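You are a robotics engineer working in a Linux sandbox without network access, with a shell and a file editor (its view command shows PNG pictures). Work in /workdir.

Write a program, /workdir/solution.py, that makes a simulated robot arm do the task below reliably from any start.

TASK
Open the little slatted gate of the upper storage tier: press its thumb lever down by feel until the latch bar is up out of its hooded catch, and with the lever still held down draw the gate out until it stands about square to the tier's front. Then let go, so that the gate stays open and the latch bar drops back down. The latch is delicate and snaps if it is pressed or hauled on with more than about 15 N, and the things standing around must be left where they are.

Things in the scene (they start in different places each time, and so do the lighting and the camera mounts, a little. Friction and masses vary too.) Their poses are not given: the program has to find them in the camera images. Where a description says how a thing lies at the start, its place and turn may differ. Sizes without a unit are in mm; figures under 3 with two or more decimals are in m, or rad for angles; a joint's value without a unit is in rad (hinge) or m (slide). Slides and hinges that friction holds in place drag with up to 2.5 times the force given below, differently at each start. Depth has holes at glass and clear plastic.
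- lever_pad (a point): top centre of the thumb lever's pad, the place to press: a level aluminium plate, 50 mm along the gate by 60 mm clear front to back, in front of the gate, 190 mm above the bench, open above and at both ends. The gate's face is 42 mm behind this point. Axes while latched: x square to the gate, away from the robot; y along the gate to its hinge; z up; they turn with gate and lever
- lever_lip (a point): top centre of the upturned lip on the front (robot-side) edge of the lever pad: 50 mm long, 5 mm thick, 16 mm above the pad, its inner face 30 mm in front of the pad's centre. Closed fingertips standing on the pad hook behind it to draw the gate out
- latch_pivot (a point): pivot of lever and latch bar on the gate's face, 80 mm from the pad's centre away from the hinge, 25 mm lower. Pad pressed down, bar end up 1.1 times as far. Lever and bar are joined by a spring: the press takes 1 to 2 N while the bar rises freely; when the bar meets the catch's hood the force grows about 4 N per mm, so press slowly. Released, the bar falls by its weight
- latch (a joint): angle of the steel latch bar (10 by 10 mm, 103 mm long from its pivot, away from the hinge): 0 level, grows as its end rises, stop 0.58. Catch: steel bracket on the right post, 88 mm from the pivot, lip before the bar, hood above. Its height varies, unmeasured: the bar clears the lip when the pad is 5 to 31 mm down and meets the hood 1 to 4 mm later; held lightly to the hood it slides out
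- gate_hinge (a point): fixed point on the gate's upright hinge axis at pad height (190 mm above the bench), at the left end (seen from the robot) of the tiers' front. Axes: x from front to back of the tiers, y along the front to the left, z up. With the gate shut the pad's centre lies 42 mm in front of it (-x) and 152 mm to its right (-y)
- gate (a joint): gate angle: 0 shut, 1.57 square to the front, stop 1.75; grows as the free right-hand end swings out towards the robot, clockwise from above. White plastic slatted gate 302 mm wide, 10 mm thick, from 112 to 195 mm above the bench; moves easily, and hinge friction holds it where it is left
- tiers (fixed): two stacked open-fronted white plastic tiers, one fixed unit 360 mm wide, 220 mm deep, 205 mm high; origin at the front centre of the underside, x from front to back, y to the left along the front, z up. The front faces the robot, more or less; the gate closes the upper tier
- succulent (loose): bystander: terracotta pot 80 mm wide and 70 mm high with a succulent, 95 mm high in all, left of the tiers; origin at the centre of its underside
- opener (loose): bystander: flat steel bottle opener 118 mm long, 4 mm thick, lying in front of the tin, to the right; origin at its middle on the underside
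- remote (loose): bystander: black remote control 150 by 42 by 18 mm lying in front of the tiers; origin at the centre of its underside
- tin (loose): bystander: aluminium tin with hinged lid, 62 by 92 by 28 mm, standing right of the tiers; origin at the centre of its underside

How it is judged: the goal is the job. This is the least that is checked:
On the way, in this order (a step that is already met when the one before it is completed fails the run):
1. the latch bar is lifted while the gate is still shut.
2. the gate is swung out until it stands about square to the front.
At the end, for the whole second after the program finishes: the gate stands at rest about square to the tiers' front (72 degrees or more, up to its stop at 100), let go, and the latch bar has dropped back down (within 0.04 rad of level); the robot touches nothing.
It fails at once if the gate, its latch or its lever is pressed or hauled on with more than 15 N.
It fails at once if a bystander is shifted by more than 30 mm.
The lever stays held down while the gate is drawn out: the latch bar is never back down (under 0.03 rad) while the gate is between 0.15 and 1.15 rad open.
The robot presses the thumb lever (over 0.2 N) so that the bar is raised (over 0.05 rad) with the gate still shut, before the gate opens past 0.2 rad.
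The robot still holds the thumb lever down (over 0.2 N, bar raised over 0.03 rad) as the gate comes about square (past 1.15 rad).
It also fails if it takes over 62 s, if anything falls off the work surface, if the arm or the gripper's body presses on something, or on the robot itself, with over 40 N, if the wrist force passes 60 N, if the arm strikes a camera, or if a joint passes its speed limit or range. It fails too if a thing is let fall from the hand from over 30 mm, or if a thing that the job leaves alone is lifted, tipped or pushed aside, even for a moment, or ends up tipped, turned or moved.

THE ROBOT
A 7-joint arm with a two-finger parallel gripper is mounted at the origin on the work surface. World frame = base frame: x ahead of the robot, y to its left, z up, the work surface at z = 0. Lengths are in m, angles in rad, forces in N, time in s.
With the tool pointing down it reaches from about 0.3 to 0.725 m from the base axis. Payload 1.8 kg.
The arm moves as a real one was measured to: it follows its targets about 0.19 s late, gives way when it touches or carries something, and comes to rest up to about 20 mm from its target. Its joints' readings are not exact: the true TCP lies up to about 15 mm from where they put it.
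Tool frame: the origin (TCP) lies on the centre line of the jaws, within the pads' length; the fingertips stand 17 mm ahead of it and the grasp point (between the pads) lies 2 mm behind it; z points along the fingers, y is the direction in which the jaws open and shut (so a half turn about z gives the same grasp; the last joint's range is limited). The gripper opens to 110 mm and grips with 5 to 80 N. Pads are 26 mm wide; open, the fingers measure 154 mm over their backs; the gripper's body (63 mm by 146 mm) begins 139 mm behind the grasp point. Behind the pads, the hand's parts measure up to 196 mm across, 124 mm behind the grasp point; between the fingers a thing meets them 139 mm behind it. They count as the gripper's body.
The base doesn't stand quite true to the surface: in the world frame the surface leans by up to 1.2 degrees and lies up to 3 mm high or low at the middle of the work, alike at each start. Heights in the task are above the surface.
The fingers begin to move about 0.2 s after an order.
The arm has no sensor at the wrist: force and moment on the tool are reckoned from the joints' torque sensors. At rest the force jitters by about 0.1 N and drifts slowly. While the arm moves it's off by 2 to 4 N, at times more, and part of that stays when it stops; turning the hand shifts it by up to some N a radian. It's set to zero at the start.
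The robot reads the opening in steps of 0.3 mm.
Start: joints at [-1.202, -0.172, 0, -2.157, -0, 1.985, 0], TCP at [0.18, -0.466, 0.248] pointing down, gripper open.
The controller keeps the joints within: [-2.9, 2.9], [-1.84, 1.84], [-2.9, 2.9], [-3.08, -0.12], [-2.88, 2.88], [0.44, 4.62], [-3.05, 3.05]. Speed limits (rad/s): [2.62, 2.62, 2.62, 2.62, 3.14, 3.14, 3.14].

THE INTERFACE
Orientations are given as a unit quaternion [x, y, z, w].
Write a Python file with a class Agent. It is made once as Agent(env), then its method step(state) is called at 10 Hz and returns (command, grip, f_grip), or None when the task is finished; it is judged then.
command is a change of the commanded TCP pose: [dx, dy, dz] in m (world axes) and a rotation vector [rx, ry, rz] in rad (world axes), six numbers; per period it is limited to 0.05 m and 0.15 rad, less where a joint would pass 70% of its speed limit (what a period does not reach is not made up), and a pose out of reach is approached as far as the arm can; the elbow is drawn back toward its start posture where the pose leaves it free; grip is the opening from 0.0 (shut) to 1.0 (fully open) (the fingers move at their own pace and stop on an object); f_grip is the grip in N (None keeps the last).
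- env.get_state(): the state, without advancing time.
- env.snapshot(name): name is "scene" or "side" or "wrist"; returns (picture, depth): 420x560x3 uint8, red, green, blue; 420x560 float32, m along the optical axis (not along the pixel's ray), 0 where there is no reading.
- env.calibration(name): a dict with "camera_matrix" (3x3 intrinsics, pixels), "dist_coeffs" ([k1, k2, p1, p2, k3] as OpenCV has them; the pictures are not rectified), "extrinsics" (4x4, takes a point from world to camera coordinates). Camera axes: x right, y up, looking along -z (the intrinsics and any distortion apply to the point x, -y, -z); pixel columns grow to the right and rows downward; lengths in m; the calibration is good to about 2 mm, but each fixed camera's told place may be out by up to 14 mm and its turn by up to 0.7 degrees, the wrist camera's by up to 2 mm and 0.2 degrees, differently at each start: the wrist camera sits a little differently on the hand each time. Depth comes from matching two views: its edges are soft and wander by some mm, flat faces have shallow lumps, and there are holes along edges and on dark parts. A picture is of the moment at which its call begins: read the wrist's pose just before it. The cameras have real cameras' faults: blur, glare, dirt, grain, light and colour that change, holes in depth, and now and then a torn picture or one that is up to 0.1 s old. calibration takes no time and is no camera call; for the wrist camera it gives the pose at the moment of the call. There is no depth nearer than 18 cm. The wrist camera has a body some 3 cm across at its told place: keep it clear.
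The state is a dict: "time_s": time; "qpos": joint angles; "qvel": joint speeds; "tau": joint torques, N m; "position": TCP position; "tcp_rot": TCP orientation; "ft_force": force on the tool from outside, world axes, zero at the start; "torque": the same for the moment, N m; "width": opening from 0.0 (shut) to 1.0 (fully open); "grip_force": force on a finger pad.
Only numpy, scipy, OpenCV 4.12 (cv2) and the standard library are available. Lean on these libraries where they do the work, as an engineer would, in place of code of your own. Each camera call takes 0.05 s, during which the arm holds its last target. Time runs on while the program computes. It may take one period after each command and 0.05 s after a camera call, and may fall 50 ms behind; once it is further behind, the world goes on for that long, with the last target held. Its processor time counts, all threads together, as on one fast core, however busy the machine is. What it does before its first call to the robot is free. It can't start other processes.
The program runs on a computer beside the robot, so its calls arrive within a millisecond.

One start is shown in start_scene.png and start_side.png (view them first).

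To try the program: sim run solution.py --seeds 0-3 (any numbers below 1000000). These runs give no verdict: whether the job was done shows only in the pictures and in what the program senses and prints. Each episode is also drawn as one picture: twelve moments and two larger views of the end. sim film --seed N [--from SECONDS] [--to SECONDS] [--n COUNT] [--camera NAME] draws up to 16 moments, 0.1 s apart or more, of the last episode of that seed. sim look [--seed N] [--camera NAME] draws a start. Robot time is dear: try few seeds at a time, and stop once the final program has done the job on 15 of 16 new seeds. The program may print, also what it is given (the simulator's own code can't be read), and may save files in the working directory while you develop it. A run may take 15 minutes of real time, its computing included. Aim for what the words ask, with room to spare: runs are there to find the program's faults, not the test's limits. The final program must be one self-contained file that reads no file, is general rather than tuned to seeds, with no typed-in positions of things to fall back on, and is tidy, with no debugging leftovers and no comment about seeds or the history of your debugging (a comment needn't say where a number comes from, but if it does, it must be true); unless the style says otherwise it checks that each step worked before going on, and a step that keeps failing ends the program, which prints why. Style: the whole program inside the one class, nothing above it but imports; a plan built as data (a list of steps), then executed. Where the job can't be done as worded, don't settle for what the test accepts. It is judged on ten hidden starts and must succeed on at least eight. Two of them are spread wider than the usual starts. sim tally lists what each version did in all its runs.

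View /workdir/start_scene.png

View /workdir/start_side.png

```bash
cd /workdir; ls -la; sim --help; sim run --help; sim look --help; sim film --help; nproc; python3 -c "import matplotlib; print(1)"
```

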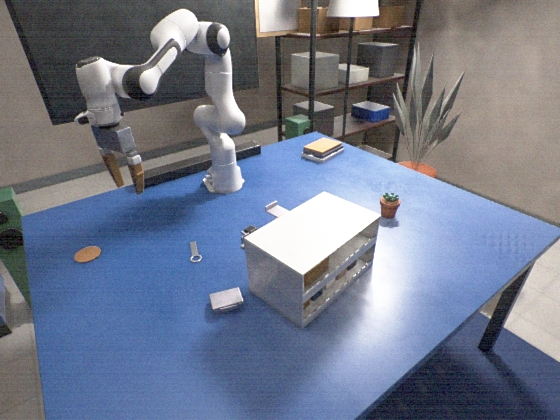

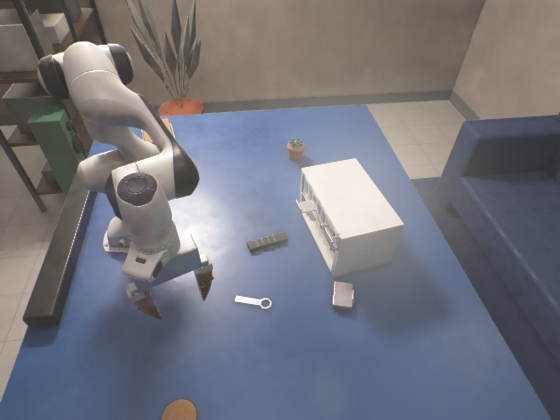

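```text
total 656
drwxr-xr-x  3 agent agent   4096 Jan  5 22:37 .
drwxr-xr-x 23 root  root    4096 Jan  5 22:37 ..
drwxr-xr-x  2 agent agent   4096 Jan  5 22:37 pics
-rw-r--r--  1 agent agent 407532 Jan  1  1970 start_scene.png
-rw-r--r--  1 agent agent 249247 Jan  1  1970 start_side.png
usage: sim [-h] {run,look,film,tally} ...

positional arguments:
  {run,look,film,tally}

options:
  -h, --help            show this help message and exit
usage: sim run [-h] [--seeds SEEDS] [--film] program

positional arguments:
  program

options:
  -h, --help     show this help message and exit
  --seeds SEEDS
  --film
usage: sim look [-h] [--seed SEED] [--camera CAMERA]

options:
  -h, --help       show this help message and exit
  --seed SEED
  --camera CAMERA
usage: sim film [-h] [--seed SEED] [--from START] [--to STOP] [--n N]
                [--camera CAMERA]

options:
  -h, --help       show this help message and exit
  --seed SEED
  --from START
  --to STOP
  --n N
  --camera CAMERA
4
Traceback (most recent call last):
  File "<string>", line 1, in <module>
    import matplotlib; print(1)
    ^^^^^^^^^^^^^^^^^
ModuleNotFoundError: No module named 'matplotlib'
```

```bash
cd /workdir; mkdir -p d; cat > p0.py <<'E'
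import numpy as np, pickle, time
class Agent:
    def __init__(s, env): s.env=env
    def step(s, st):
        o={'st':st}
        for n in ['scene','side','wrist']:
            c=s.env.calibration(n); o[n]=(c,)+tuple(s.env.snapshot(n))
        k=int(abs(o['scene'][0]['extrinsics'][0][3])*1e7)%100000
        pickle.dump(o,open('/workdir/d/p0_%d.pk'%k,'wb'))
        print(k)
        return None
E
sim run p0.py --seeds 0-5; ls d pics; python3 -c "
import pickle,glob,numpy as np
np.set_printoptions(precision=4,suppress=True)
o=pickle.load(open(glob.glob('d/p0*')[0],'rb'));print(o['st'])
for n in ['scene','side','wrist']: print(o[n][0], np.linalg.inv(o[n][0]['extrinsics']))"
```

```text
seed 0: ran (1.45 s)
  peaks (forces smoothed over 0.04 s; joint_speed as a share of its limit): {'wrist_N': 0.07, 'joint_speed': 0.0}
  printed:
    50163
seed 1: ran (1.45 s)
  peaks (forces smoothed over 0.04 s; joint_speed as a share of its limit): {'wrist_N': 0.07, 'joint_speed': 0.0}
  printed:
    52353
seed 2: ran (1.45 s)
  peaks (forces smoothed over 0.04 s; joint_speed as a share of its limit): {'wrist_N': 0.07, 'joint_speed': 0.0}
  printed:
    67427
seed 3: ran (1.45 s)
  peaks (forces smoothed over 0.04 s; joint_speed as a share of its limit): {'wrist_N': 0.07, 'joint_speed': 0.0}
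  printed:
    39245
seed 4: ran (1.45 s)
  peaks (forces smoothed over 0.04 s; joint_speed as a share of its limit): {'wrist_N': 0.07, 'joint_speed': 0.0}
  printed:
    54240
seed 5: ran (1.45 s)
  peaks (forces smoothed over 0.04 s; joint_speed as a share of its limit): {'wrist_N': 0.07, 'joint_speed': 0.0}
  printed:
    19928
6 run
d:
p0_19928.pk
p0_39245.pk
p0_50163.pk
p0_52353.pk
p0_54240.pk
p0_67427.pk

pics:
{'time_s': 0.0, 'qpos': array([-1.202 , -0.1676,  0.    , -2.1616,  0.    ,  1.9848, -0.    ]), 'qvel': array([-0.0001, -0.0004, -0.0004,  0.0006,  0.0003,  0.0002, -0.0006]), 'tau': array([ -0.2301, -28.5086,  -0.4355,  26.1108,   0.7401,   2.9194,
         0.0244]), 'position': array([ 0.1794, -0.4641,  0.2438]), 'tcp_rot': array([ 0.8248, -0.5655, -0.0038, -0.0026]), 'ft_force': array([0., 0., 0.]), 'torque': array([ 0.016 , -0.0115,  0.0172]), 'grip_force': 0.0, 'width': 0.998787330316742}
{'camera_matrix': array([[342.4925,   0.    , 279.115 ],
       [  0.    , 342.0987, 208.6513],
       [  0.    ,   0.    ,   1.    ]]), 'dist_coeffs': array([-0.0547,  0.0615,  0.0004,  0.0008, -0.0205]), 'extrinsics': array([[ 0.5845,  0.8113, -0.0116, -0.2754],
       [-0.4193,  0.3142,  0.8517,  0.0858],
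       [ 0.6947, -0.493 ,  0.5238, -1.6478],
       [ 0.    ,  0.    ,  0.    ,  1.    ]])} [[ 0.5845 -0.4193  0.6947  1.3416]
 [ 0.8113  0.3142 -0.493  -0.6158]
 [-0.0116  0.8517  0.5238  0.7869]
 [ 0.      0.      0.      1.    ]]
{'camera_matrix': array([[379.715 ,   0.    , 279.8675],
       [  0.    , 379.2775, 208.4938],
       [  0.    ,   0.    ,   1.    ]]), 'dist_coeffs': array([-0.0539,  0.0591, -0.0008,  0.0007, -0.0192]), 'extrinsics': array([[ 0.9894, -0.145 ,  0.0059, -0.4962],
       [ 0.0954,  0.6811,  0.726 , -0.1187],
       [-0.1093, -0.7177,  0.6877, -1.4331],
       [ 0.    ,  0.    ,  0.    ,  1.    ]])} [[ 0.9894  0.0954 -0.1093  0.3456]
 [-0.145   0.6811 -0.7177 -1.0197]
 [ 0.0059  0.726   0.6877  1.0747]
 [ 0.      0.      0.      1.    ]]
{'camera_matrix': array([[340.2   ,   0.    , 280.3313],
       [  0.    , 339.885 , 211.2325],
       [  0.    ,   0.    ,   1.    ]]), 'dist_coeffs': array([-0.0533,  0.0614, -0.0001,  0.0003, -0.0201]), 'extrinsics': array([[-0.9329, -0.3602,  0.001 ,  0.0128],
       [ 0.3486, -0.9036, -0.249 , -0.451 ],
       [ 0.0906, -0.2319,  0.9685, -0.5779],
       [ 0.    ,  0.    ,  0.    ,  1.    ]])} [[-0.9329  0.3486  0.0906  0.2215]
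 [-0.3602 -0.9036 -0.2319 -0.5369]
 [ 0.001  -0.249   0.9685  0.4474]
 [ 0.      0.      0.      1.    ]]
```

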